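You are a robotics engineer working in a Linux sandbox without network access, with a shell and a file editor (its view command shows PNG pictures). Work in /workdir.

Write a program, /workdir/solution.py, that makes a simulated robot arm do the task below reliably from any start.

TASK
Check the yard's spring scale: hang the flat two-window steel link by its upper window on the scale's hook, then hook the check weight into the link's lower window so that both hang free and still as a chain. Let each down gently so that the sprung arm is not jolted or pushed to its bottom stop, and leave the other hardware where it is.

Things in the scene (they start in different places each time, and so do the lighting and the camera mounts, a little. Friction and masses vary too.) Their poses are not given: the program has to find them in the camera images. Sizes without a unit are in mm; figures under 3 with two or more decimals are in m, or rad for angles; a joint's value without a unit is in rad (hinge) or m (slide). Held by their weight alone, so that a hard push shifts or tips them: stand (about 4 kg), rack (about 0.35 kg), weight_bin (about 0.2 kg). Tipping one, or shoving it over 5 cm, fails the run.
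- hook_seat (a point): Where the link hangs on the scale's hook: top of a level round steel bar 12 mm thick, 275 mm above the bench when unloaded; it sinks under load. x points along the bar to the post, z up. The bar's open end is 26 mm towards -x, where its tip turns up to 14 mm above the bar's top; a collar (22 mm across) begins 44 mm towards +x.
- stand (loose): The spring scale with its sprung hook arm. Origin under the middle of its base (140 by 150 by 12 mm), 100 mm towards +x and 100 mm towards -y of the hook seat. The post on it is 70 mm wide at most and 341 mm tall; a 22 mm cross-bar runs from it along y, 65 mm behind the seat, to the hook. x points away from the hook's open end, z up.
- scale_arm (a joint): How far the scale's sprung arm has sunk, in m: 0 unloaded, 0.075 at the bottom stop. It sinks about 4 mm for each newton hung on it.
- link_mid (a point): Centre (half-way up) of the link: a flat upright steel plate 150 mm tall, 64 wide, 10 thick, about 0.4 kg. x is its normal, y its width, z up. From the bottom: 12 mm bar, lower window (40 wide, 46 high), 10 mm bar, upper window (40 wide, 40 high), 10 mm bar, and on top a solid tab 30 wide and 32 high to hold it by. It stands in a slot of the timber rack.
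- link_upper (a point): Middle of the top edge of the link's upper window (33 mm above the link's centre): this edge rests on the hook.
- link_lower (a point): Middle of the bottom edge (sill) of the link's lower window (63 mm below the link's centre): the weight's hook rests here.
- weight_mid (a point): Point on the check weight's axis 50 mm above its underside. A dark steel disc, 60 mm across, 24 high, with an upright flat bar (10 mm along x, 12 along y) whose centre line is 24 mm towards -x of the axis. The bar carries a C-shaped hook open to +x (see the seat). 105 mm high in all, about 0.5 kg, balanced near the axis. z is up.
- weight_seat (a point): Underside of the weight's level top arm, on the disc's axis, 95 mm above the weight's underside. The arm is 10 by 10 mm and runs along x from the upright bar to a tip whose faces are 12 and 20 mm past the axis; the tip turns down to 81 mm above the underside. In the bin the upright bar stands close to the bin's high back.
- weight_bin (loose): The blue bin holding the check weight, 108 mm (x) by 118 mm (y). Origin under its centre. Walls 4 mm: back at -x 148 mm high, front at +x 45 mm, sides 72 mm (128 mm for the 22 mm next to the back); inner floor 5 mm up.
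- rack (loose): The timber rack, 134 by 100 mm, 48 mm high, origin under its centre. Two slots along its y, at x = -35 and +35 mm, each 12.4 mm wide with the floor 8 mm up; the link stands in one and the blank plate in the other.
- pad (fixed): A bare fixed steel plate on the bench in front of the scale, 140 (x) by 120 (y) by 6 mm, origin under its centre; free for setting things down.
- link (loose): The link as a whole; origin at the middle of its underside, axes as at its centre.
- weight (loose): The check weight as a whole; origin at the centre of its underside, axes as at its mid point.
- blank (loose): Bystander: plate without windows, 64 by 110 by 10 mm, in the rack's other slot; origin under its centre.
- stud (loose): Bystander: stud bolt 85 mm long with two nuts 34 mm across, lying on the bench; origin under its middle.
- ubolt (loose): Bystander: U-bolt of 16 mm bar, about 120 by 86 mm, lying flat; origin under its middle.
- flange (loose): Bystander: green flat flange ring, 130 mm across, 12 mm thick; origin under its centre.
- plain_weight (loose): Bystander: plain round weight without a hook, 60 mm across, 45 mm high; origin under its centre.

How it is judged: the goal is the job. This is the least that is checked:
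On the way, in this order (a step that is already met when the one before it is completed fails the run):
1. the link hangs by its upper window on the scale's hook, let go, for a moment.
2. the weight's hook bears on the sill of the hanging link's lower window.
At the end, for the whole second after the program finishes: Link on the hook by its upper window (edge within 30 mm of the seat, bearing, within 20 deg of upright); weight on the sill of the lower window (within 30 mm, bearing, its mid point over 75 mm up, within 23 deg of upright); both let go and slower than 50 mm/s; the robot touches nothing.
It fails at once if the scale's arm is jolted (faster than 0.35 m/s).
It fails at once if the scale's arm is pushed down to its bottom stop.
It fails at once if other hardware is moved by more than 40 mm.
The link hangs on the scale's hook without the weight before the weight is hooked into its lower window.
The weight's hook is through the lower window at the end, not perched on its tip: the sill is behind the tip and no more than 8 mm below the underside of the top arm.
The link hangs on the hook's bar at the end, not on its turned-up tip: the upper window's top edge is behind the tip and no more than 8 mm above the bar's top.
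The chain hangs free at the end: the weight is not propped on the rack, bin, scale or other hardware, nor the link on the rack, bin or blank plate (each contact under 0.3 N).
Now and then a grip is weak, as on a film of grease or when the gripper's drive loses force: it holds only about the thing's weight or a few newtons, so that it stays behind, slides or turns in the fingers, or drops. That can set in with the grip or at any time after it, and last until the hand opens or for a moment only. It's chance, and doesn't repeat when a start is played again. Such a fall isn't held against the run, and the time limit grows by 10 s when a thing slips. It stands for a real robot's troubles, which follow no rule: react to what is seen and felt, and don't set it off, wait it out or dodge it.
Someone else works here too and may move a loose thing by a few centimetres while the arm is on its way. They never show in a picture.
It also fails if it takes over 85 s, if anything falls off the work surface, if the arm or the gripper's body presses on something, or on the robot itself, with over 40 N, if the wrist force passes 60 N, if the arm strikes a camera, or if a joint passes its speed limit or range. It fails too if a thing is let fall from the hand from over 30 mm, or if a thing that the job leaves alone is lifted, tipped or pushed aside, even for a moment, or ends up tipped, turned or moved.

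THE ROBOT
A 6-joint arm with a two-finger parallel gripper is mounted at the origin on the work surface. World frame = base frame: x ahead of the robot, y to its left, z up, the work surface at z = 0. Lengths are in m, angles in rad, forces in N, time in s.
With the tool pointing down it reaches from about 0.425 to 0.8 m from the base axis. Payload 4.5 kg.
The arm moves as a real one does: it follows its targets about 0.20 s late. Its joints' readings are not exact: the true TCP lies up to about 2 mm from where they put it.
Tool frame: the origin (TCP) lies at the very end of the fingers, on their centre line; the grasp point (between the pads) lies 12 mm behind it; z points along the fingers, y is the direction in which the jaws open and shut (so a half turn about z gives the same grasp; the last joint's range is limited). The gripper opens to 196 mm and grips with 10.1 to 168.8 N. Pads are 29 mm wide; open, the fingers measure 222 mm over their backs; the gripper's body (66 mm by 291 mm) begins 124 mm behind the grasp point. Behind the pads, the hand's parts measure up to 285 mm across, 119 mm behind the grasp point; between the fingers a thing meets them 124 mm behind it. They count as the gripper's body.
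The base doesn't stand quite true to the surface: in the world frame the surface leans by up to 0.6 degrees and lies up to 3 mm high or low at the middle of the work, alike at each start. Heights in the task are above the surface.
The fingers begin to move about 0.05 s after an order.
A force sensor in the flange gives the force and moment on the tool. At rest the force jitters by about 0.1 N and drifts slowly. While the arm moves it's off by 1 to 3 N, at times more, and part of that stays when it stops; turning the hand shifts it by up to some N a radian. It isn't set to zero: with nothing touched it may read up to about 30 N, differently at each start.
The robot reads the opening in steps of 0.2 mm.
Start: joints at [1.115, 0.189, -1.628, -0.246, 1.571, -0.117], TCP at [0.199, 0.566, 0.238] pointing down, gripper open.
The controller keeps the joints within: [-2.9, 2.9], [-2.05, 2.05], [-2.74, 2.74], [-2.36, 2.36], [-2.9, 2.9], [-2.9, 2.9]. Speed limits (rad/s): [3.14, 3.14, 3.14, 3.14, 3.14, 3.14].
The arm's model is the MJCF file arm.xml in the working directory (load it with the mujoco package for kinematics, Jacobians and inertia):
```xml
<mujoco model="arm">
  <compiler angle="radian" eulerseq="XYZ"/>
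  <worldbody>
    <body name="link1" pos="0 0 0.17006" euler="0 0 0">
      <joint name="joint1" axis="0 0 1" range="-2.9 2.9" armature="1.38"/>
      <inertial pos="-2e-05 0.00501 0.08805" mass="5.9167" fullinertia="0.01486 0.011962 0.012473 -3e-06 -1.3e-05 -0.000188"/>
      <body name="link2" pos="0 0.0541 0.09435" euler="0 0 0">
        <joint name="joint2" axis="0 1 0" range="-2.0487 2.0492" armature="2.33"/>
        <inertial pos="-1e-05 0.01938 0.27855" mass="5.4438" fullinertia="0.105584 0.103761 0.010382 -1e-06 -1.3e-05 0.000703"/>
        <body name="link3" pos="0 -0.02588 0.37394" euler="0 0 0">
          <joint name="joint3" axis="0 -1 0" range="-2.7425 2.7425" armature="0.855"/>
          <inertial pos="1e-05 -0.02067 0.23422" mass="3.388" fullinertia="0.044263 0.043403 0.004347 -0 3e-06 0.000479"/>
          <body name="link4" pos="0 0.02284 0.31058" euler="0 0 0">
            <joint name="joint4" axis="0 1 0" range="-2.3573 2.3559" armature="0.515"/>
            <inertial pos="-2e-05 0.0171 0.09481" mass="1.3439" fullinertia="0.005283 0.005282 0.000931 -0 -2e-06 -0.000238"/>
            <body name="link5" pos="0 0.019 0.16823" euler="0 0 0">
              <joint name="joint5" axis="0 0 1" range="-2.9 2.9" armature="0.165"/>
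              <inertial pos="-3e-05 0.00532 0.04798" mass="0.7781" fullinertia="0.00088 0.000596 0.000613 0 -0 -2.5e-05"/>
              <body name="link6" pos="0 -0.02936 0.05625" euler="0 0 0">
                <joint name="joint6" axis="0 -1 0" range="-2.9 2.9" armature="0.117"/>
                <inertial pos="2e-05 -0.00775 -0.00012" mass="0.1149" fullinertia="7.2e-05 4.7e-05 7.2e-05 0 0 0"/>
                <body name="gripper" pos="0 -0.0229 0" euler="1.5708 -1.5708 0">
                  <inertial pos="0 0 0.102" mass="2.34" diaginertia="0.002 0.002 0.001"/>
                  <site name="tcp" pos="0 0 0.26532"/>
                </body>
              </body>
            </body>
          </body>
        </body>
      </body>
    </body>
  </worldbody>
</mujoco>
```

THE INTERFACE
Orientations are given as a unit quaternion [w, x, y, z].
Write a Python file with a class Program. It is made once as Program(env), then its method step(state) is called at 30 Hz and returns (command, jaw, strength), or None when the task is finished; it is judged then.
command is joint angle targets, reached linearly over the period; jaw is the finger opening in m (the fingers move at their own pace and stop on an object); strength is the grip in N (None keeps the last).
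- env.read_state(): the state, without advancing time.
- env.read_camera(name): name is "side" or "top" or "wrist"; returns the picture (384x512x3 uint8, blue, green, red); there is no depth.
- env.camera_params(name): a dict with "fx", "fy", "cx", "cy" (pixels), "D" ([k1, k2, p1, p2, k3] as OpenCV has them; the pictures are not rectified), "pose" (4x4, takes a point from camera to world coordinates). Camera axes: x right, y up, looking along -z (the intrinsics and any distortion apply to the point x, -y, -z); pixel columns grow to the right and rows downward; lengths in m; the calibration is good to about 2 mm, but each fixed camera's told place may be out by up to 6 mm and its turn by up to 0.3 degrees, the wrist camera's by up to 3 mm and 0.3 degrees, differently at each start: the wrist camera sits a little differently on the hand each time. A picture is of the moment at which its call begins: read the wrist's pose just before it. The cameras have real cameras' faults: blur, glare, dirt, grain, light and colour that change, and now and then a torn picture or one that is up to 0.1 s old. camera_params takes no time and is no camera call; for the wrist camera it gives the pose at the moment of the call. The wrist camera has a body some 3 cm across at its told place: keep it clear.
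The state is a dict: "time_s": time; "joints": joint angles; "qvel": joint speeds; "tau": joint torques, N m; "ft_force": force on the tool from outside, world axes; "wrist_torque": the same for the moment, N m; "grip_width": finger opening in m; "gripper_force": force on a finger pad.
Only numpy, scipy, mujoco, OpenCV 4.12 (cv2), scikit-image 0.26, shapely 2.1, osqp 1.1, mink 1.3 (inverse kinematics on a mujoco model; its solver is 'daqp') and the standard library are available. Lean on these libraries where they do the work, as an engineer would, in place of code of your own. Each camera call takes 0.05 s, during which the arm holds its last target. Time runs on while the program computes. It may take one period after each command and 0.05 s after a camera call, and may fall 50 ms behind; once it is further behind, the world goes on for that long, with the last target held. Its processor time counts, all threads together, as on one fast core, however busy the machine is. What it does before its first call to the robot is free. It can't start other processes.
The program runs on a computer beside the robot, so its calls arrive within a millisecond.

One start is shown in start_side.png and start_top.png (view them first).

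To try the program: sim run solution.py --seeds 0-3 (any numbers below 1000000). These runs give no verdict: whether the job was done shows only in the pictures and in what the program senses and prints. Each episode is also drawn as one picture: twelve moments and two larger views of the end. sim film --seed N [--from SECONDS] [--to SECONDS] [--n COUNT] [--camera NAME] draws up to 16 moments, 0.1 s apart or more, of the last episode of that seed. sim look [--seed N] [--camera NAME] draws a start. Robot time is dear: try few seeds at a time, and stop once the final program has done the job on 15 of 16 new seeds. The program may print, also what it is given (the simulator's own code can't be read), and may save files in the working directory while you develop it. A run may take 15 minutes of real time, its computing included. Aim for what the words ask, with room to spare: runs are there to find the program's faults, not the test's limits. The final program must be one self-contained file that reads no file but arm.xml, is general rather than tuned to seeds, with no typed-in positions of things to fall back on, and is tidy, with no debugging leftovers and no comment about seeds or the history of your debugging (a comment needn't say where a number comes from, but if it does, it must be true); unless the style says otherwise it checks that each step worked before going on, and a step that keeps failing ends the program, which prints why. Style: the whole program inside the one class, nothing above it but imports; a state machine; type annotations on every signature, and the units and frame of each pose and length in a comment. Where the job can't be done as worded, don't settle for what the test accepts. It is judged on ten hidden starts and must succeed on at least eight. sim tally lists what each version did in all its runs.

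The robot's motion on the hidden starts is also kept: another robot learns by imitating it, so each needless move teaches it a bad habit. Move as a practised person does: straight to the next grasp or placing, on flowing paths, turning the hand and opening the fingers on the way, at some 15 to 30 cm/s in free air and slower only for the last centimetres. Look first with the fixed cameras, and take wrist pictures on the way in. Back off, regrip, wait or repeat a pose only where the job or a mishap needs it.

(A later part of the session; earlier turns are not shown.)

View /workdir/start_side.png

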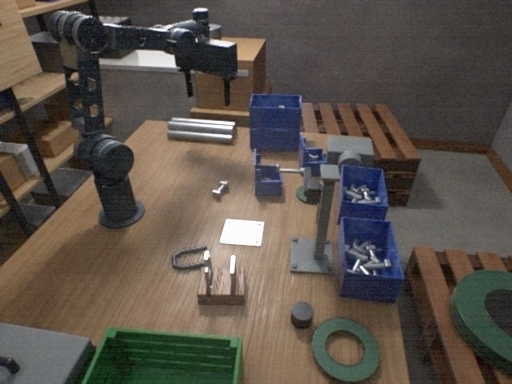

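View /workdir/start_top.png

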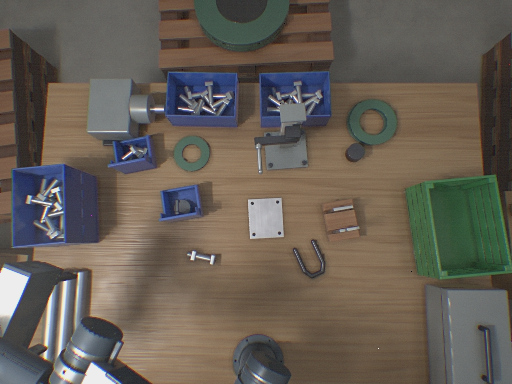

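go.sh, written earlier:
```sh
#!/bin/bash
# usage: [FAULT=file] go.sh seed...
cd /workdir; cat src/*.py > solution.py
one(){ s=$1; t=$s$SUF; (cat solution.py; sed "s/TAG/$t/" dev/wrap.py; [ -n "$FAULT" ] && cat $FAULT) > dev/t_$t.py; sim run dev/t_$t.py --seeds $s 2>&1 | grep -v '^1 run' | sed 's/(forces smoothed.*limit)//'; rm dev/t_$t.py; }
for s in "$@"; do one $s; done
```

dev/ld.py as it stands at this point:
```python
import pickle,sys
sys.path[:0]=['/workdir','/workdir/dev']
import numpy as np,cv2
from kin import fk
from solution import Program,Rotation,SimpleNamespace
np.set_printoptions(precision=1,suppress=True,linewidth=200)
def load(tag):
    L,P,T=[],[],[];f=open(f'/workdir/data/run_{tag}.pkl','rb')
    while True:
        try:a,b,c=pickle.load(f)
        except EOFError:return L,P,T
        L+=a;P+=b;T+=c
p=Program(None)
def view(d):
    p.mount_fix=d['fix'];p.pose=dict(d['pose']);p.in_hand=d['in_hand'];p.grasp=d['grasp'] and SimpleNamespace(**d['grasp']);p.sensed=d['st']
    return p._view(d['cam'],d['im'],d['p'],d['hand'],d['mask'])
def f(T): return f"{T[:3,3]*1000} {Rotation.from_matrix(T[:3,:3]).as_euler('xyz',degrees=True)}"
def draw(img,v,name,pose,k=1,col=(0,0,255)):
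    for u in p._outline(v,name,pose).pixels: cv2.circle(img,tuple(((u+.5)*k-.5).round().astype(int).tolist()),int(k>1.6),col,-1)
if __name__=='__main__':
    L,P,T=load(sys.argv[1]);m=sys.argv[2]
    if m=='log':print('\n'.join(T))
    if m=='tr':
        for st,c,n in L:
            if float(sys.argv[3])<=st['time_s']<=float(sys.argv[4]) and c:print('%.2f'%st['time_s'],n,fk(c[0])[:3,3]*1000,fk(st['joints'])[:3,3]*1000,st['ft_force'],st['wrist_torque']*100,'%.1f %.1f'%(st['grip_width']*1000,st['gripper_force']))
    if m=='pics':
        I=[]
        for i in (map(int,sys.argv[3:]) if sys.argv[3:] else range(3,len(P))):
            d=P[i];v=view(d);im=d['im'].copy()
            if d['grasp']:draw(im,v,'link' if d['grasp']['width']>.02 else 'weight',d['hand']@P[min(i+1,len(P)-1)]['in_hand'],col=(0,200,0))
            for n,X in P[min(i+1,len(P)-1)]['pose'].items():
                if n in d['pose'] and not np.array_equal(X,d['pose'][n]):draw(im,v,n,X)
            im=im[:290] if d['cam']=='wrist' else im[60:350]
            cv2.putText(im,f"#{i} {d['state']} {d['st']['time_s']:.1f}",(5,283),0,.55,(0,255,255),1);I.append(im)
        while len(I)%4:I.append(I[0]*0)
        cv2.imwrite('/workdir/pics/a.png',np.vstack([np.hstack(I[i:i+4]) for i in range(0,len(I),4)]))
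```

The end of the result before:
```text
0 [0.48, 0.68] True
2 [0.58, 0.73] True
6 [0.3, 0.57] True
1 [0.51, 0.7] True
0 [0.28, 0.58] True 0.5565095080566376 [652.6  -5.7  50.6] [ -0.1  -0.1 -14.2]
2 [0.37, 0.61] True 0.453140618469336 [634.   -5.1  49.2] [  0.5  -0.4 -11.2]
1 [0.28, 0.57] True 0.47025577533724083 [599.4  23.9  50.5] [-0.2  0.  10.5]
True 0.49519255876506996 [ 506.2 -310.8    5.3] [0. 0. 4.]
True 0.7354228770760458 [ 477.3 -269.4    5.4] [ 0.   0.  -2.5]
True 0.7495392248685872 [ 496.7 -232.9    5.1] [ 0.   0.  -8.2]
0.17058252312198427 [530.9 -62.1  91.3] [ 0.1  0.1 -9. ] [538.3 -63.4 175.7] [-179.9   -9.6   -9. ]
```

```bash
cd /workdir; dev/go.sh 3 5 7 9; for s in 3 5 7 9; do echo "--- $s"; python dev/ld.py $s log | cut -c1-125; done
```

```text
seed 3: ran (32.5 s, 0.5 s of it while the program computed)
  peaks : {'wrist_N': 7.58, 'joint_speed': 0.32}; upsets: ['stand was moved 25 mm at 12.2 s']
  printed:
    hook_weight: the weight moved in the fingers.
    hook_weight: the wrist camera does not show the target.
    hook_weight: the wrist camera does not show the target.
    Giving up, hook_weight failed 4 times: the wrist camera does not show the target.
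seed 3 drawn, picture: /workdir/pics/film_19_3.png
seed 5: ran (27.97 s, 0.49 s of it while the program computed)
  peaks : {'wrist_N': 8.28, 'joint_speed': 0.4}
  printed:
    hook_weight: the weight moved in the fingers.
    The link and the weight hang still on the scale.
seed 5 drawn, picture: /workdir/pics/film_20_5.png
seed 7: ran (25.45 s, 0.45 s of it while the program computed)
  peaks : {'wrist_N': 7.71, 'joint_speed': 0.28}
  printed:
    The link and the weight hang still on the scale.
seed 7 drawn, picture: /workdir/pics/film_21_7.png
seed 9: ran (26.92 s, 0.57 s of it while the program computed)
  peaks : {'wrist_N': 8.74, 'joint_speed': 0.29}
  printed:
    hook_weight: the weight moved in the fingers.
    The link and the weight hang still on the scale.
seed 9 drawn, picture: /workdir/pics/film_22_9.png
--- 3
  0.00 == survey
  0.68 == fetch_link
  1.92   #3 link 0.67 [465.9 280.7   7.8] [ 0.2 -0.1  1.7] [0.67 0.42 0.39 0.66]
  2.73   #4 link 0.66 [463.4 282.6   7.7] [0.3 0.3 0.5] [0.66 0.4  0.59 0.66]
  4.38 == hang_link
  5.68   #5 grip False 0.82 [-0.3  0.  -0.7] [-0.  -0.4 -0. ] [] 
  5.68   #5 scale 0.59 [600.1 -36.9 275.1] [0.  0.  2.6] [0.59 0.44 0.48 0.59]
  5.68   #5 hook 0.47 [600.  -37.3 275.7] [0.  0.  2.4] [0.47 0.47]
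  6.13   #6 grip False 0.83 [-0.3  0.   1.7] [-0.  -0.1 -0. ] [] 
  6.13   #6 scale 0.79 [600.1 -35.9 275.2] [0.  0.  2.3] [0.79 0.57 0.59 0.79]
  6.13   #6 hook 0.71 [600.2 -36.  275.4] [0.  0.  2.2] [0.71 0.71]
  8.68   #7 hook 0.38 [599.9 -35.6 275.5] [-0.6  0.6  2.1] [0.38 0.38]
  8.68   #7 hook 0.70 [598.1 -36.  258.2] [0.6 0.8 2.6] [0.7 0.7]
  8.68 == fetch_weight
  9.73   #8 bin 0.79 [ 521.2 -294.3    0.3] [ 0.   0.  18.1] [0.79 0.44 0.4  0.58]
  9.73   #8 weight 0.81 [ 507.7 -299.6    5.1] [ 0.   0.  43.5] [0.65 0.69 0.81 0.16]
 10.65   #9 bin 0.82 [ 521.2 -294.2    1.3] [ 0.   0.  18.6] [0.82 0.66 0.51 0.82]
 10.65   #9 weight 0.67 [ 508.  -299.5    5.4] [0.  0.  8.1] [0.67 0.5  0.55 0.06]
 11.80   #10 bin 0.84 [ 521.3 -294.     1.5] [ 0.   0.  18.7] [0.84 0.58 0.5  0.84]
 11.80   #10 weight 0.68 [ 508.  -299.2    5.6] [0. 0. 8.] [0.68 0.56 0.51 0.14]
 13.92 == set_down
 14.92   #11 grip False 0.93 [-0.3  0.4  0.1] [-0.   0.6  0. ] [] 
 14.92   #11 pad 0.71 [473.8 -11.7  -0. ] [ 0.   0.  -5.8] [0.71 0.31 0.37 0.69]
 16.13 == regrip
 17.00   #12 weight 0.70 [505.8 -14.3   8.2] [0. 0. 2.] [0.7  0.38 0.21 0.7 ]
 17.48 == hook_weight
 18.25   #13 grip False 0.87 [-0.2  0.6 -4.8] [-0.   0.6 -0. ] [] 
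 18.25   #13 link 0.39 [596.8  -2.3 151.5] [ 0.2 -1.8 -7. ] [ 0.39  0.27  0.21 -0.14]
 18.37   #14 grip True 0.87 [-0.1  0.7 -5.3] [ 0.   0.5 -0. ] [] [-0.1  0.7 -5.3] [ 0.   0.5 -0. ]
 18.37 !! the weight moved in the fingers
 18.37 == recover
 18.37 == set_down
 18.65   #15 grip False 0.87 [ 0.2  0.1 -0.5] [ 0.1 -0.3 -0. ] [] 
 18.65   #15 pad 0.52 [475.2  -5.7  -0. ] [ 0.   0.  -5.5] [0.52 0.34 0.32 0.12]
 20.47 == regrip
 20.83   #16 weight 0.75 [508.1  -8.8   3.8] [0.  0.  2.1] [0.72 0.32 0.18 0.75]
 21.32 == hook_weight
 22.12   #17 grip False 0.80 [ 0.2  0.5 -1.8] [-0.1 -0.1 -0. ] [] 
 22.12   #17 link 0.31 [594.6  -3.9 151.9] [-2.3 -0.9  1.3] [ 0.31  0.14  0.19 -0.11]
 22.23   #18 grip False 0.83 [ 0.1  0.5 -1.3] [-0.  0. -0.] [] 
 22.23   #18 link 0.35 [596.   -2.8 151.8] [0.1 0.5 0.1] [ 0.35  0.28  0.17 -0.11]
 22.35   #19 grip False 0.82 [ 0.2  0.5 -1.8] [-0.  -0.1 -0. ] [] 
 22.35   #19 link 0.32 [595.7  -2.  151.8] [0.5 0.4 1.7] [ 0.32  0.24  0.18 -0.09]
 22.47   #20 grip False 0.84 [ 0.1  0.5 -1.6] [-0.  -0.1 -0. ] [] 
 22.47   #20 link 0.36 [596.4  -0.3 151.7] [ 1.4 -0.6 -6. ] [ 0.36  0.22  0.21 -0.09]
 22.58   #21 grip False 0.81 [ 0.2  0.5 -2.1] [-0.1 -0.2 -0. ] [] 
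 22.58   #21 link 0.35 [596.4  -0.2 151.6] [ 1.4 -0.6 -5.6] [ 0.35  0.14  0.19 -0.08]
 22.70   #22 grip False 0.80 [ 0.1  0.5 -1.8] [-0.1 -0.1 -0. ] [] 
 22.70   #22 link 0.29 [565.8 -65.1 152.1] [-0.2 -0.   3.2] [ 0.28  0.22  0.29 -0.08]
 22.82   #23 grip False 0.80 [ 0.1  0.5 -1.7] [-0.1 -0.1 -0. ] [] 
 22.82   #23 link 0.27 [595.9  -2.7 151.7] [-0.2 -0.5 -6.1] [ 0.27  0.25  0.21 -0.09]
 22.93 !! the wrist camera does not show the target
 22.93 == recover
 22.93 == set_down
 23.17   #24 grip False 0.79 [ 0.3  0.5 -2.3] [-0.1 -0.2 -0. ] [] 
 23.17   #24 pad 0.54 [475.1  -5.7  -0. ] [ 0.   0.  -5.5] [0.54 0.33 0.36 0.54]
 24.98 == regrip
 24.98   #25 weight 0.67 [508.2  -8.3   3.6] [0.  0.  2.7] [0.65 0.37 0.67]
 25.47 == hook_weight
 26.27   #26 grip False 0.80 [-0.1  0.6 -2.7] [-0.  -0.2 -0. ] [] 
 26.27   #26 link 0.30 [594.6  -4.  151.9] [-2.4 -0.6  1.3] [ 0.13  0.3   0.19 -0.14]
 26.38   #27 grip False 0.82 [-0.2  0.6 -2.3] [-0.  -0.2 -0. ] [] 
 26.38   #27 link 0.40 [596.7  -1.  151.8] [ 1.2 -0.1 -5.5] [ 0.4   0.27  0.18 -0.1 ]
 26.50   #28 grip False 0.82 [-0.   0.6 -3.1] [-0.  -0.3 -0. ] [] 
 26.50   #28 link 0.33 [595.7  -1.9 151.8] [0.4 0.5 1.6] [ 0.33  0.21  0.18 -0.12]
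 26.62   #29 grip False 0.84 [-0.2  0.6 -2.7] [-0.  -0.2 -0. ] [] 
 26.62   #29 link 0.30 [596.2  -4.6 151.7] [-0.9  1.  -4.6] [ 0.3   0.2   0.24 -0.1 ]
 26.73   #30 grip False 0.81 [-0.2  0.6 -2.5] [-0.  -0.2 -0. ] [] 
 26.73   #30 link 0.35 [596.4  -1.8 151.6] [ 0.6  1.  -4.2] [ 0.35  0.16  0.17 -0.09]
 26.85   #31 grip False 0.80 [-0.2  0.6 -2.7] [-0.  -0.2  0. ] [] 
 26.85   #31 link 0.31 [596.1  -1.7 151.7] [ 0.4 -0.6 -5.9] [ 0.31  0.26  0.25 -0.09]
 26.97   #32 grip False 0.82 [-0.2  0.5 -3. ] [-0.  -0.1 -0. ] [] 
 26.97   #32 link 0.29 [565.7 -65.  152. ] [-0.2 -0.1  3. ] [ 0.28  0.29  0.22 -0.09]
 27.08 !! the wrist camera does not show the target
 27.08 == recover
 27.08 == set_down
 27.32   #33 grip False 0.79 [-0.1  0.6 -2.7] [-0.  -0.3 -0. ] [] 
 27.32   #33 pad 0.53 [475.2  -5.7   0. ] [ 0.   0.  -5.5] [0.53 0.33 0.29 0.53]
 29.07 == regrip
 29.10   #34 weight 0.65 [508.6  -8.3   3.2] [0.  0.  2.1] [0.65 0.38 0.61]
 29.58 == hook_weight
 30.38   #35 grip False 0.84 [-1.3  0.6 -3.1] [-0.   1.5 -0. ] [] 
 30.38   #35 link 0.30 [594.6  -4.  151.9] [-2.5 -0.9  1.7] [ 0.3   0.29  0.17 -0.13]
 30.50   #36 grip False 0.86 [-1.1  0.6 -2.7] [ 0.   0.9 -0. ] [] 
 30.50   #36 link 0.43 [596.6  -1.1 151.7] [ 1.   1.4 -5.7] [ 0.43  0.33  0.17 -0.09]
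 30.62   #37 grip False 0.86 [-1.3  0.6 -3. ] [ 0.   1.5 -0. ] [] 
 30.62   #37 link 0.44 [596.5  -0.8 151.6] [ 1.1  1.6 -5.4] [ 0.44  0.17  0.24 -0.11]
 30.73   #38 grip False 0.83 [-0.8  0.6 -3.5] [-0. -0. -0.] [] 
 30.73   #38 link 0.29 [596.2  -4.5 151.7] [-0.9  1.2 -5. ] [ 0.29  0.15  0.24 -0.09]
 30.85   #39 grip False 0.84 [-0.8  0.6 -3.5] [-0.  -0.1 -0. ] [] 
 30.85   #39 link 0.35 [596.4  -2.  151.6] [ 0.4  0.9 -4.3] [ 0.35  0.26  0.25 -0.1 ]
 30.97   #40 grip False 0.82 [-0.8  0.6 -3.6] [-0.  -0.1 -0. ] [] 
 30.97   #40 link 0.31 [596.1  -2.  151.7] [ 0.3 -0.7 -5.9] [ 0.31  0.27  0.17 -0.1 ]
 31.08   #41 grip False 0.81 [-0.8  0.6 -3.4] [-0. -0. -0.] [] 
 31.08   #41 link 0.29 [596.   -2.5 151.7] [-0.1 -0.8 -5.9] [ 0.23  0.29  0.24 -0.1 ]
 31.20 !! the wrist camera does not show the target
--- 5
  0.00 == survey
  0.68 == fetch_link
  2.11   #3 link 0.51 [537.4 296.6   7.9] [  0.1   0.1 -10.8] [0.51 0.3  0.13 0.3 ]
  2.96   #4 link 0.63 [535.  299.8   7.8] [  0.2   0.3 -10.2] [0.63 0.39 0.34 0.6 ]
  4.61 == hang_link
  5.67   #5 grip False 0.80 [-0.2 -0.1 -1.3] [-0.  -0.4 -0. ] [] 
  5.67   #5 scale 0.54 [644.4  40.2 274.9] [ 0.   0.  -5.6] [0.54 0.4  0.42 0.54]
  5.67   #5 hook 0.32 [643.8  39.2 274.8] [ 0.   0.  -4.1] [0.32 0.31]
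  6.16   #6 grip False 0.78 [-0.5 -0.1 -1.9] [-0.  -0.3 -0.1] [] 
  6.16   #6 scale 0.83 [643.8  40.9 274.9] [ 0.   0.  -5.5] [0.83 0.74 0.4  0.83]
  6.16   #6 hook 0.74 [644.6  40.6 275. ] [ 0.  0. -6.] [0.74 0.74]
  8.71   #7 hook 0.54 [642.2  40.7 273.4] [ 2.8  2.  -5.7] [0.54 0.43]
  8.71   #7 hook 0.70 [642.7  40.9 259.5] [-0.5  0.2 -5.9] [0.7 0.7]
  8.71 == fetch_weight
  9.96   #8 bin 0.86 [ 473.5 -250.7   -0.1] [ 0.   0.  13.6] [0.86 0.53 0.61 0.86]
  9.96   #8 weight 0.80 [ 463.  -263.     4.7] [ 0.   0.  -7.1] [0.8  0.8  0.79 0.04]
 10.71   #9 bin 0.88 [ 473.7 -249.9    1.2] [ 0.   0.  13.6] [0.88 0.55 0.53 0.88]
 10.71   #9 weight 0.77 [ 464.  -262.1    5.4] [ 0.   0.  23.3] [0.77 0.62 0.54 0.15]
 11.79   #10 bin 0.82 [ 473.8 -249.8    1.2] [ 0.   0.  13.8] [0.82 0.46 0.33 0.82]
 11.79   #10 weight 0.74 [ 464.  -262.1    5.4] [ 0.   0.  23.3] [0.74 0.51 0.62 0.07]
 13.91 == set_down
 14.78   #11 grip False 0.88 [-0.5  0.3 -0.4] [-0.   0.1 -0. ] [] 
 14.78   #11 pad 0.95 [474.3  -8.8   0.1] [ 0.   0.  -7.7] [0.95 0.31 0.95]
 16.02 == regrip
 16.89   #12 weight 0.70 [506.3 -12.5   7.5] [ 0.   0.  -6.5] [0.7 0.7]
 17.38 == hook_weight
 18.41   #13 grip True 0.79 [-0.2  0.6 -7.4] [0.  0.9 0. ] [] [-0.2  0.6 -7.4] [0.  0.9 0. ]
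 18.41 !! the weight moved in the fingers
 18.41 == recover
 18.41 == set_down
 18.86   #14 grip False 0.78 [ 0.5  0.  -2. ] [ 0. -0.  0.] [] 
 18.86   #14 pad 0.50 [474.8 -10.    0. ] [ 0.   0.  -7.7] [0.5  0.28 0.11 0.5 ]
 20.91 == regrip
 21.34   #15 weight 0.84 [508.2 -14.4   1.1] [ 0.   0.  -5.5] [0.84 0.27 0.27 0.84]
 21.82 == hook_weight
 22.89   #16 grip False 0.79 [ 0.2  0.5 -2.7] [-0.  -0.3  0. ] [] 
 22.89   #16 link 0.77 [643.9  41.8 152.5] [-0.5  0.2 -5.9] [0.77 0.29 0.37 0.61]
 23.27   #17 grip False 0.81 [-0.3  0.5 -1.4] [-0.  -0.1 -0. ] [] 
 23.27   #17 link 0.65 [643.4  41.5 152.9] [-0.4  0.2 -6.1] [0.65 0.31 0.29 0.51]
 25.86 == check_chain
 26.32   #18 weight 0.50 [644.2  42.7  50. ] [-0.1 -0.1 -5.5] [0.5  0.21 0.15 0.5 ]
 26.48   #19 weight 0.49 [644.3  42.8  50.1] [-0.1 -0.1 -5.5] [0.48 0.19 0.24 0.49]
 26.62   #20 weight 0.52 [644.3  42.7  49.9] [-0.4 -0.  -6.9] [0.52 0.21 0.16 0.52]
--- 7
  0.00 == survey
  0.63 == fetch_link
  3.80   #3 link 0.60 [ 558.6 -281.1    7.8] [-0.1  0.5 -9.2] [0.6  0.38 0.32 0.09]
  4.65   #4 link 0.66 [ 557.6 -280.3    7.6] [ 0.1  0.9 -8.7] [0.66 0.34 0.36 0.66]
  6.27 == hang_link
  7.63   #5 grip False 0.72 [ 0.6  0.3 -2.5] [-0.  -0.7  0. ] [] 
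  7.63   #5 scale 0.79 [637.4  56.3 274.1] [ 0.  0. -7.] [0.79 0.62 0.48 0.6 ]
  7.63   #5 hook 0.70 [637.5  55.9 274.6] [ 0.  0. -7.] [0.7 0.7]
  8.08   #6 grip False 0.80 [ 0.9  0.5 -0.8] [-0.1 -0.6  0. ] [] 
  8.08   #6 scale 0.79 [639.4  54.5 274.9] [ 0.   0.  -7.5] [0.79 0.53 0.4  0.77]
  8.08   #6 hook 0.72 [639.7  54.2 275. ] [ 0.   0.  -7.5] [0.72 0.72]
 10.63   #7 hook 0.33 [639.3  53.5 274.6] [-0.2  0.9 -7.5] [0.31 0.33]
 10.63   #7 hook 0.67 [638.7  53.4 258.5] [ 0.9  0.5 -7.6] [0.67 0.67]
 10.63 == fetch_weight
 11.55   #8 bin 0.82 [487.3 271.5   0.6] [0.  0.  2.6] [0.82 0.53 0.52 0.59]
 11.55   #8 weight 0.78 [472.2 269.6   5.5] [  0.    0.  -17.6] [0.75 0.65 0.78 0.05]
 12.50   #9 bin 0.81 [488.7 271.2   2.3] [0.  0.  2.3] [0.81 0.49 0.42 0.81]
 12.50   #9 weight 0.71 [474.3 269.6   6.7] [0.  0.  6.5] [0.71 0.58 0.56 0.1 ]
 13.52   #10 bin 0.82 [488.5 271.1   2.5] [0.  0.  2.3] [0.82 0.41 0.41 0.81]
 13.52   #10 weight 0.67 [474.4 269.4   6.9] [0.  0.  7.4] [0.67 0.58 0.52 0.19]
 15.63 == set_down
 16.53   #11 grip False 0.86 [-0.8  0.4  0.9] [-0.   0.5  0. ] [] 
 16.53   #11 pad 0.91 [479.7  28.5  -0. ] [0.  0.  5.4] [0.91 0.38 0.13 0.91]
 18.05 == regrip
 18.95   #12 weight 0.70 [512.   32.6   5.3] [ 0.  0. -8.] [0.7  0.22 0.09 0.7 ]
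 19.43 == hook_weight
 20.37   #13 grip False 0.79 [-0.5  0.6 -3. ] [0.1 0.6 0. ] [] 
 20.37   #13 link 0.77 [636.8  52.7 151.2] [-2.   0.2 -7.4] [0.77 0.47 0.37 0.77]
 20.75   #14 grip False 0.77 [-1.2  0.5 -1.6] [0.2 1.2 0. ] [] 
 20.75   #14 link 0.66 [636.6  52.5 151.3] [-1.8  0.3 -7.1] [0.66 0.28 0.26 0.66]
 23.33 == check_chain
 23.80   #15 weight 0.40 [638.4  55.9  48.6] [-0.5  0.8 -8.5] [0.4  0.15 0.16 0.4 ]
 23.95   #16 weight 0.39 [639.3  55.2  48.8] [-0.8 -0.1 -8. ] [0.39 0.18 0.13 0.38]
 24.10   #17 weight 0.38 [638.8  54.6  48.7] [-1.1  0.8 -7.9] [0.38 0.18 0.13 0.38]
--- 9
  0.00 == survey
  0.75 == fetch_link
  2.28   #3 link 0.64 [439.2 293.8   7.9] [  0.3  -0.9 -14.4] [0.64 0.39 0.48 0.4 ]
  3.13   #4 link 0.65 [433.8 296.7   7.7] [  0.2   0.6 -17. ] [0.65 0.59 0.34 0.32]
  4.78 == hang_link
  6.22   #5 grip False 0.82 [0.5 0.  1.8] [-0.  -0.4 -0. ] [] 
  6.22   #5 scale 0.60 [624.  -41.5 274.9] [0.  0.  8.8] [0.59 0.6  0.42 0.42]
  6.22   #5 hook 0.40 [622.1 -42.2 274.8] [ 0.   0.  10.2] [0.4 0.4]
  6.63   #6 grip False 0.74 [ 0.5 -0.   0.4] [-0.  -0.5  0. ] [] 
  6.63   #6 scale 0.71 [622.9 -41.3 274.5] [0.  0.  8.7] [0.7  0.71 0.43 0.71]
  6.63   #6 hook 0.68 [623.2 -41.3 274.5] [0. 0. 8.] [0.68 0.68]
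  9.18   #7 hook 0.51 [620.5 -41.6 273.2] [1.8 1.9 8.6] [0.51 0.42]
  9.18   #7 hook 0.67 [621.  -41.3 259.5] [-0.5 -0.9  8.3] [0.67 0.67]
  9.18 == fetch_weight
 10.20   #8 bin 0.79 [ 472.5 -277.8   -0. ] [ 0.   0.  11.4] [0.79 0.67 0.57 0.67]
 10.20   #8 weight 0.15 [ 491.4 -245.     4.9] [ 0.  0. -8.] [0.15 0.03 0.13 0.11]
 10.32   #9 bin 0.80 [ 472.8 -278.1   -0.1] [ 0.   0.  11.7] [0.8  0.55 0.46 0.8 ]
 10.32   #9 weight 0.62 [ 457.6 -274.     4.8] [ 0.   0.  21.3] [0.62 0.55 0.49 0.16]
 11.13   #10 bin 0.83 [ 472.4 -278.     1.7] [ 0.   0.  11.6] [0.83 0.64 0.47 0.83]
 11.13   #10 weight 0.64 [ 458.5 -272.7    6.1] [ 0.   0.  23.7] [0.64 0.37 0.64 0.07]
 13.18 == set_down
 14.32   #11 grip False 0.92 [ 0.2  0.4 -0.6] [-0.  -0.1 -0. ] [] 
 14.32   #11 pad 0.93 [488.1  33.8   0.4] [0.  0.  7.1] [0.93 0.48 0.5  0.72]
 15.43 == regrip
 16.30   #12 weight 0.76 [520.1  38.8   9.1] [0.  0.  7.8] [0.76 0.27 0.28 0.76]
 16.78 == hook_weight
 17.75   #13 grip True 0.84 [-0.5  0.6 -5.2] [-0.1  0.5 -0. ] [] [-0.5  0.6 -5.2] [-0.1  0.5 -0. ]
 17.75 !! the weight moved in the fingers
 17.75 == recover
 17.75 == set_down
 18.20   #14 grip False 0.81 [ 0.2  0.1 -0.6] [ 0.  -0.1 -0. ] [] 
 18.20   #14 pad 0.69 [488.1  33.6  -0. ] [0.  0.  7.3] [0.69 0.34 0.39 0.69]
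 19.92 == regrip
 20.28   #15 weight 0.78 [521.2  37.9   5. ] [0.  0.  7.7] [0.78 0.78]
 20.77 == hook_weight
 21.77   #16 grip False 0.86 [-0.4  0.4 -1.5] [-0.1  0.4 -0. ] [] 
 21.77   #16 link 0.67 [622.9 -40.  152.3] [ 0.2 -0.1  7.8] [0.67 0.41 0.26 0.36]
 22.18   #17 grip False 0.86 [-0.5  0.4 -1.3] [-0.1  0.5 -0. ] [] 
 22.18   #17 link 0.59 [621.7 -39.6 153. ] [ 0.1 -0.2  5.7] [0.59 0.32 0.32 0.36]
 24.80 == check_chain
 25.27   #18 weight 0.45 [623.  -38.6  49.9] [ 0.  -0.9  6.3] [0.45 0.15 0.21 0.45]
 25.42   #19 weight 0.48 [622.9 -38.6  49.8] [-0.  -0.8  6.4] [0.48 0.21 0.19 0.48]
 25.57   #20 weight 0.47 [622.9 -38.6  49.9] [ 0.  -0.9  6.3] [0.41 0.46 0.22 0.47]
```

```bash
cd /workdir; python dev/ld.py 3 pics 8 9 11 12 13 14 18 21 && cp pics/a.png /tmp/0.png; python dev/ld.py 5 pics 8 12 13 16 && cp pics/a.png /tmp/1.png;python dev/ld.py 9 pics 8 9 13 17; python -c "
import cv2,numpy as np
cv2.imwrite('pics/a.png',np.vstack([cv2.imread(f) for f in('/tmp/0.png','/tmp/1.png','pics/a.png')]))"; python dev/ld.py 5 tr 15.3 16.2|sed -n '1~2p';  python dev/ld.py 5 tr 13.0 13.7|sed -n '1~2p'; python - <<'E'
import sys;sys.path.insert(0,'dev')
from ld import *
for s,i in((3,12),(5,12),(7,12),(9,12),(2,11),(0,17),(1,15)):
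    d=load(s)[1][i];print(s,f(d['pose']['weight']),f(d['fix']))
E
```

View /workdir/pics/a.png

```text
15.32 set_down [513.3 -13.9  94.9] [513.9 -15.9 109.3] [ 3.7 -6.  -7.6] [-26.2  43.7  -4.3] 9.7 60.0
15.39 set_down [513.2 -13.9  93.8] [513.4 -14.8 104. ] [ 3.4 -6.3 -7.8] [-30.8  48.   -4.8] 9.7 60.0
15.46 set_down [513.2 -13.9  93.6] [513.1 -14.2  99.8] [ 3.  -6.3 -6.9] [-31.5  51.9  -3.8] 9.7 60.0
15.53 set_down [513.2 -13.9  93.6] [512.9 -14.   97. ] [ 3.1 -6.1 -7.2] [-33.8  45.7  -5.8] 9.7 60.0
15.59 set_down [513.2 -13.9  93.6] [513.  -13.9  95.4] [ 3.5 -6.5 -6.9] [-34.4  44.4  -5.1] 9.7 60.0
15.66 set_down [513.2 -13.9  93.3] [513.1 -13.9  94.6] [ 3.7 -6.7 -6.5] [-36.1  44.3  -5.7] 9.7 60.0
15.72 set_down [513.2 -13.9  92.9] [513.2 -13.9  94.2] [ 3.3 -6.6 -6.2] [-35.5  46.3  -5.2] 9.7 60.0
15.79 set_down [513.2 -13.9  92.3] [513.2 -13.9  93.9] [ 3.4 -6.2 -6.1] [-35.   44.6  -5.4] 9.7 60.0
15.86 set_down [513.2 -13.9  91.6] [513.2 -13.9  93.5] [ 3.6 -6.2 -6.1] [-28.8  46.3  -5.6] 9.7 60.0
15.93 set_down [513.4 -14.   93.2] [513.4 -14.   93.2] [ 2.1 -6.5 -2.4] [-36.4  66.7  -3.2] 9.7 60.0
15.99 set_down [513.4 -14.   93.2] [513.8 -14.1  93.2] [ 3.5 -6.8 -1.5] [-53.3  13.4  -6.9] 10.6 0.5
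16.06 regrip [513.3 -14.   93.2] [513.9 -14.1  93.2] [ 2.6 -6.7 -0.7] [-38.6  28.6  -4.5] 20.2 0.0
16.12 regrip [512.3 -13.9  92.9] [514.  -14.1  93.3] [ 3.1 -6.4  0.3] [-40.4  22.9  -3.2] 27.6 0.0
16.19 regrip [509.8 -13.6  92.3] [513.8 -14.1  93.1] [ 3.7 -6.7  0.2] [-40.1  15.4  -4. ] 29.4 0.0
13.01 fetch_weight [ 470.4 -259.4   89.4] [ 470.4 -259.5   91.3] [ 2.1 -6.3 -0.7] [-58.6  26.5  11.4] 30.1 0.0
13.07 fetch_weight [ 470.4 -259.4   89.4] [ 470.5 -259.4   90.5] [ 2.6 -5.9 -0.4] [-59.2  23.8   7.4] 25.2 0.0
13.14 fetch_weight [ 470.4 -259.4   89.4] [ 470.6 -259.5   90.1] [ 2.6 -6.6 -0.7] [-64.5  24.7  10. ] 12.9 0.0
13.21 fetch_weight [ 470.4 -259.4   89.4] [ 470.7 -259.5   89.9] [ 2.8 -6.4 -0.1] [-53.1  16.9   7.2] 9.7 60.0
13.28 fetch_weight [ 470.4 -259.4   89.4] [ 470.7 -259.5   89.9] [ 2.4 -6.8  1.3] [-54.5  30.7   8.5] 9.7 60.0
13.34 fetch_weight [ 470.5 -259.4   90.4] [ 470.7 -259.6   89.8] [ 2.2 -6.8  2.2] [-50.9  33.8  12.2] 9.7 60.0
13.41 fetch_weight [ 470.6 -259.4   93.7] [ 470.7 -259.6   89.9] [ 2.2 -6.7  2.1] [-49.3  34.1  12.6] 9.7 60.0
13.47 fetch_weight [ 471.  -259.1  100.3] [ 470.7 -259.5   89.9] [ 3.7 -7.   2.6] [-61.5  -7.4   7.6] 9.7 60.0
13.54 fetch_weight [ 472.1 -258.4  109.4] [ 469.6 -258.7   90.1] [ 2.3 -6.4 -7.9] [-79.2  44.5   8.8] 9.7 60.0
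13.61 fetch_weight [ 473.7 -257.2  119.4] [ 468.8 -257.8   92.4] [ 1.5 -5.6 -9.3] [-68.   64.6  12.3] 9.7 60.0
13.68 fetch_weight [ 475.6 -255.8  129.4] [ 469.7 -257.7   98.6] [ 1.7 -6.8 -8.3] [-78.1  47.8   9.2] 9.7 60.0
3 [506.1 -14.8   9. ] [0.  0.  2.2] [-0.2 -0.9  1.1] [ 0.   0.  -0.1]
5 [506.3 -13.3   8.7] [ 0.  0. -6.] [-2.4 -1.8 -1.3] [ 0.   0.  -0.3]
7 [511.7  31.5   6. ] [ 0.   0.  -7.5] [ 0.1 -0.5  0.6] [ 0.  0. -0.]
9 [520.3  38.1   9.9] [0. 0. 8.] [-0.4 -2.4  0.4] [ 0.   0.  -0.2]
2 [516.7  14.2   8.7] [  0.    0.  -11.6] [ 1.9 -1.8 -0.8] [ 0.   0.  -0.4]
0 [521.5  36.8   7.2] [  0.    0.  -13.7] [ 1.5 -1.5  0.6] [0. 0. 0.]
1 [510.7  -0.1   6.5] [-0.  -0.  13.1] [1.1 1.1 0.2] [-0.  0. -0.]
```

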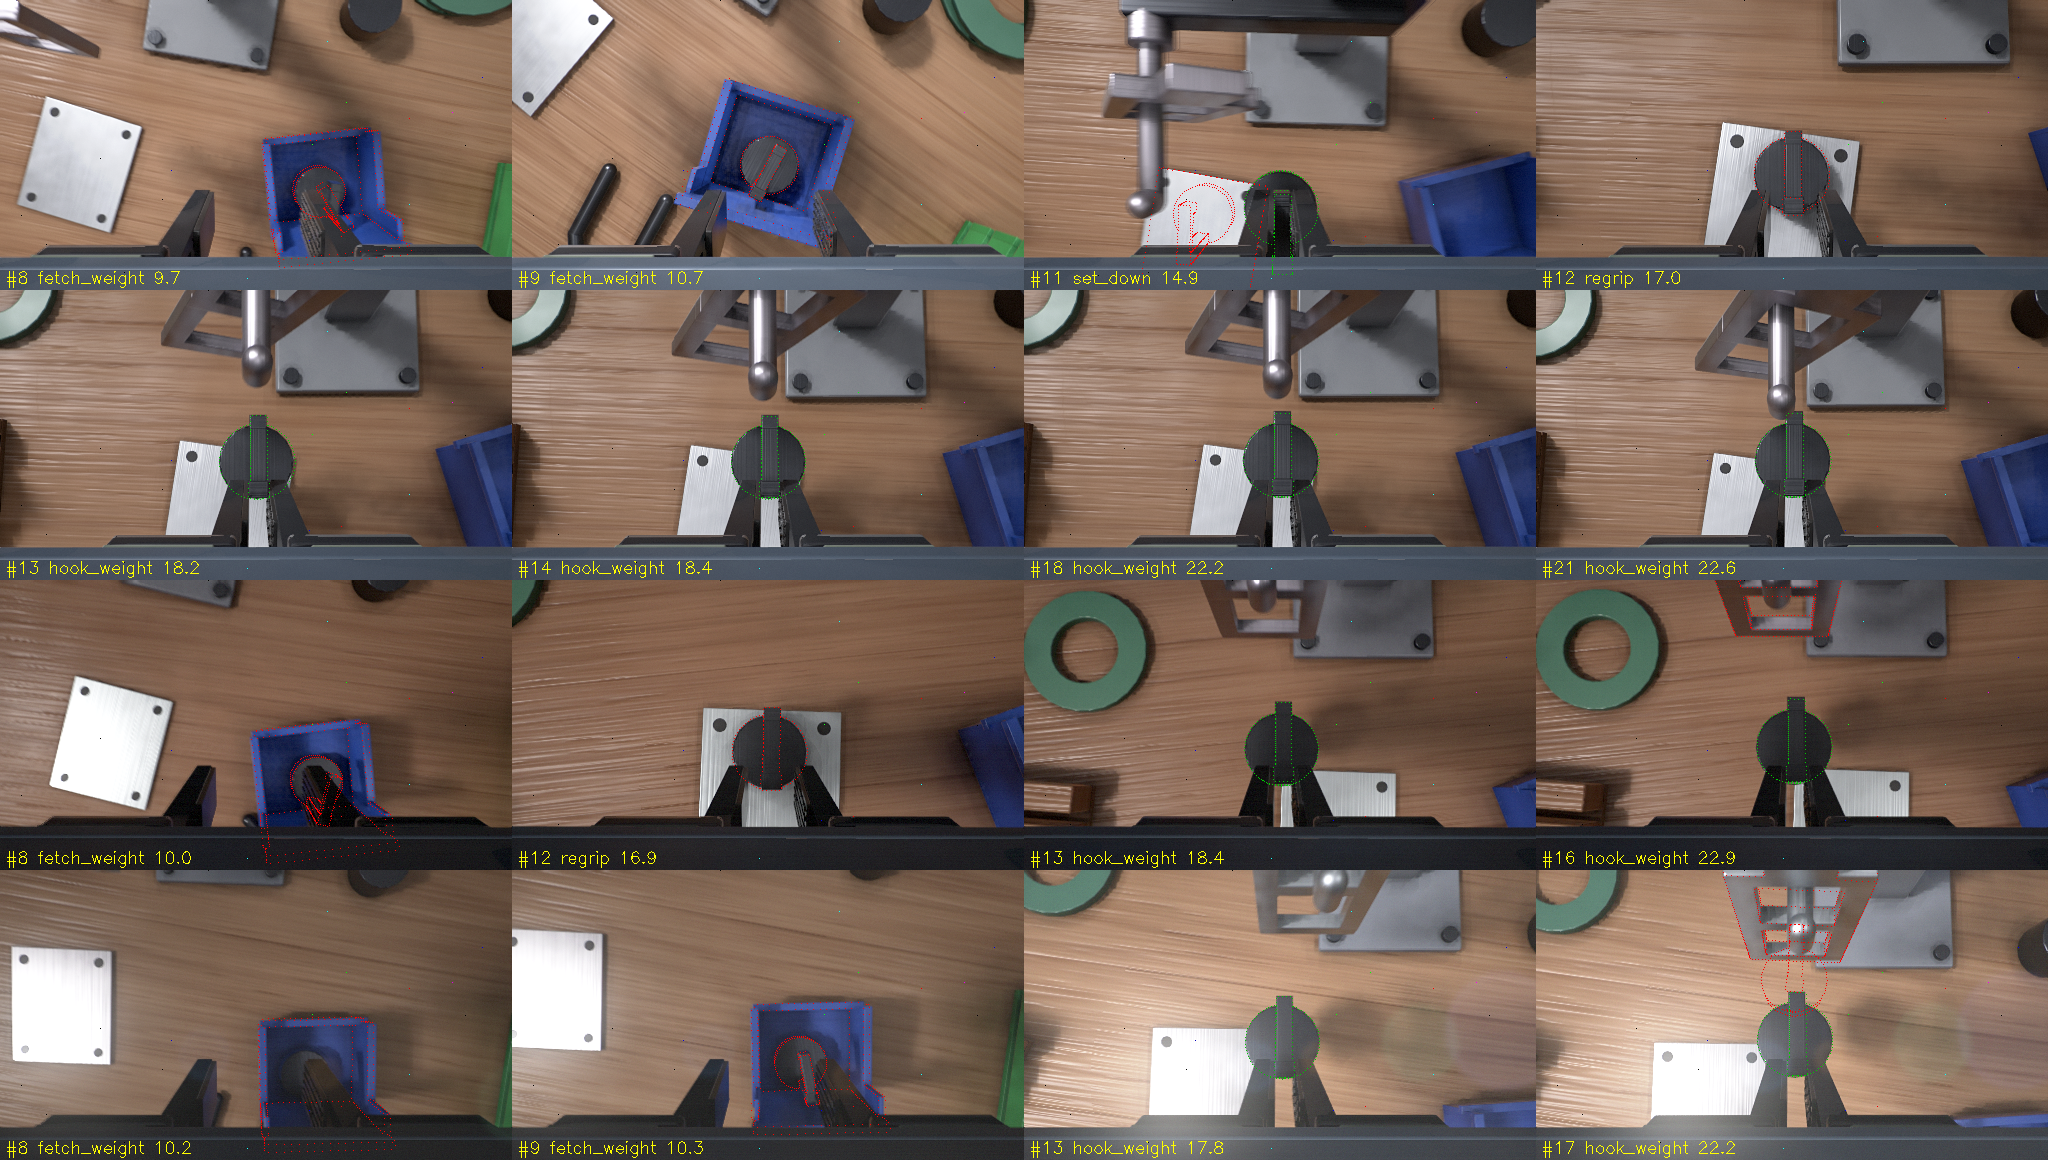

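```bash
cd /workdir; cat > dev/t3.py <<'E'
from ld import *
p.shapes['base']=p._shape(3,[(30,170,-175,-25,-275,-263)],rings=[(44,y,-257,8,1) for y in(-39,-161)])
I=[]
for s,ii in((3,(8,11,13,18)),(5,(11,13,17)),(7,(11,13,14)),(9,(11,13,17)),(0,(16,29,30)),(2,(10,14,15)),(1,(13,17,18))):
    P=load(s)[1]
    for i in ii:
        v=view(P[i]);h=p.pose['hook'];a,T=p._match(v,'base',h,(.05,.05),p.TURNS);b,U=p._match(v,'hook',p._raised(h,-.0156),(.05,.05),p.TURNS)
        print(s,i,'base %.2f'%a,f(np.linalg.inv(h)@T),'%.2f'%p._match(v,'base',h,(.004,.004),[0])[0],'  hook %.2f'%b,f(np.linalg.inv(h)@U))
        im=P[i]['im'].copy();draw(im,v,'base',T);I.append(im[:200])
I=I[:20];cv2.imwrite('pics/a.png',np.vstack([np.hstack(I[i:i+4]) for i in range(0,20,4)]))
E
python dev/t3.py
```

View /workdir/pics/a.png

```text
3 8 base 0.91 [-1.4  2.  -1.2] [0.  0.  0.2] 0.91   hook 0.46 [-42.8  48.9 -15.7] [  0.    0.  -15.1]
3 11 base 0.61 [-25.2  11.6  -0.7] [0.  0.  0.4] 0.11   hook 0.53 [-26.    8.3 -15.5] [0.  0.  0.2]
3 13 base 0.72 [-24.9  10.1  -1.3] [0.  0.  0.5] 0.13   hook 0.25 [-33.5   7.3 -15.5] [0.  0.  3.1]
3 18 base 0.76 [-24.6   9.4  -2.6] [0.  0.  0.5] 0.21   hook 0.36 [-26.1   7.7 -15.5] [0.  0.  0.4]
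5 11 base 0.86 [-1.7  5.3 -0.7] [ 0.   0.  -0.1] 0.86   hook 0.11 [-42.2 -17.9 -15.5] [  0.    0.  -16.3]
5 13 base 0.64 [-1.5  2.8 -1.1] [0.  0.  0.3] 0.64   hook 0.11 [-24.6 -16.  -15.6] [0.  0.  0.3]
5 17 base 0.59 [-1.3  2.3 -1.1] [0.  0.  0.5] 0.59   hook 0.24 [ -0.1   1.  -15.4] [0.  0.  0.6]
7 11 base 0.51 [ 0.1 40.7 -0.1] [ 0.   0.  -0.3] 0.47   hook 0.11 [-17.6 -41.  -15.6] [ 0.   0.  -0.7]
7 13 base 0.62 [ 0.7  1.1 -1.5] [ 0.   0.  -0.2] 0.62   hook 0.09 [ -0.2   0.6 -15.6] [0.  0.  0.6]
7 14 base 0.52 [-0.1  1.1 -1.4] [0.  0.  0.1] 0.52   hook 0.20 [ -6.9 -24.2 -15.5] [  0.   0. -18.]
9 11 base 0.47 [-0.   5.9  0.7] [0.  0.  0.2] 0.47   hook 0.25 [ -3.2   1.3 -15.6] [ 0.   0.  -0.8]
9 13 base 0.61 [-0.8  2.4 -0.3] [0.  0.  0.3] 0.61   hook 0.13 [ -7.7  -4.7 -15.5] [  0.   0. -13.]
9 17 base 0.70 [-0.5  3.2 -0.1] [0.  0.  0.3] 0.70   hook 0.22 [-49.2  -7.9 -15.6] [ 0.   0.  -4.7]
0 16 base 0.90 [-3.6  5.4 -0.8] [0.  0.  0.4] 0.91   hook 0.19 [  6.4 -50.6 -15.6] [0.  0.  1.6]
0 29 base 0.76 [-1.9  1.9 -1.2] [0.  0.  0.7] 0.76   hook 0.14 [-38.8 -14.6 -15.6] [  0.    0.  -11.1]
0 30 base 0.66 [-0.3  2.6 -1.6] [0.  0.  0.3] 0.66   hook 0.23 [-12.9 -22.7 -15.5] [  0.    0.  -18.7]
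2 10 base 0.92 [-2.2  4.4 -0.3] [0.  0.  0.3] 0.92   hook 0.25 [ -2.8   5.5 -15.8] [0.  0.  1.7]
2 14 base 0.78 [-1.   2.3 -0. ] [0.  0.  0.1] 0.78   hook 0.13 [-36.1 -11.2 -15.6] [0.  0.  1.7]
2 15 base 0.68 [-2.   2.1 -0. ] [0.  0.  0.4] 0.68   hook 0.18 [ -1.2  -0.1 -15.8] [ 0.   0.  -0.9]
1 13 base 0.50 [-18.7   1.3  -1.3] [ 0.  0. -0.] 0.38   hook 0.38 [ -1.3  -2.4 -15.8] [ 0.   0.  -0.1]
1 17 base 0.66 [-1.1  2.5 -1.2] [ 0.   0.  -0.1] 0.66   hook 0.10 [-36.1 -14.7 -15.6] [ 0.   0.  -6.9]
1 18 base 0.59 [-0.4  2.2 -1.6] [0.  0.  0.2] 0.59   hook 0.17 [  0.5   0.7 -15.6] [0.  0.  0.4]
```

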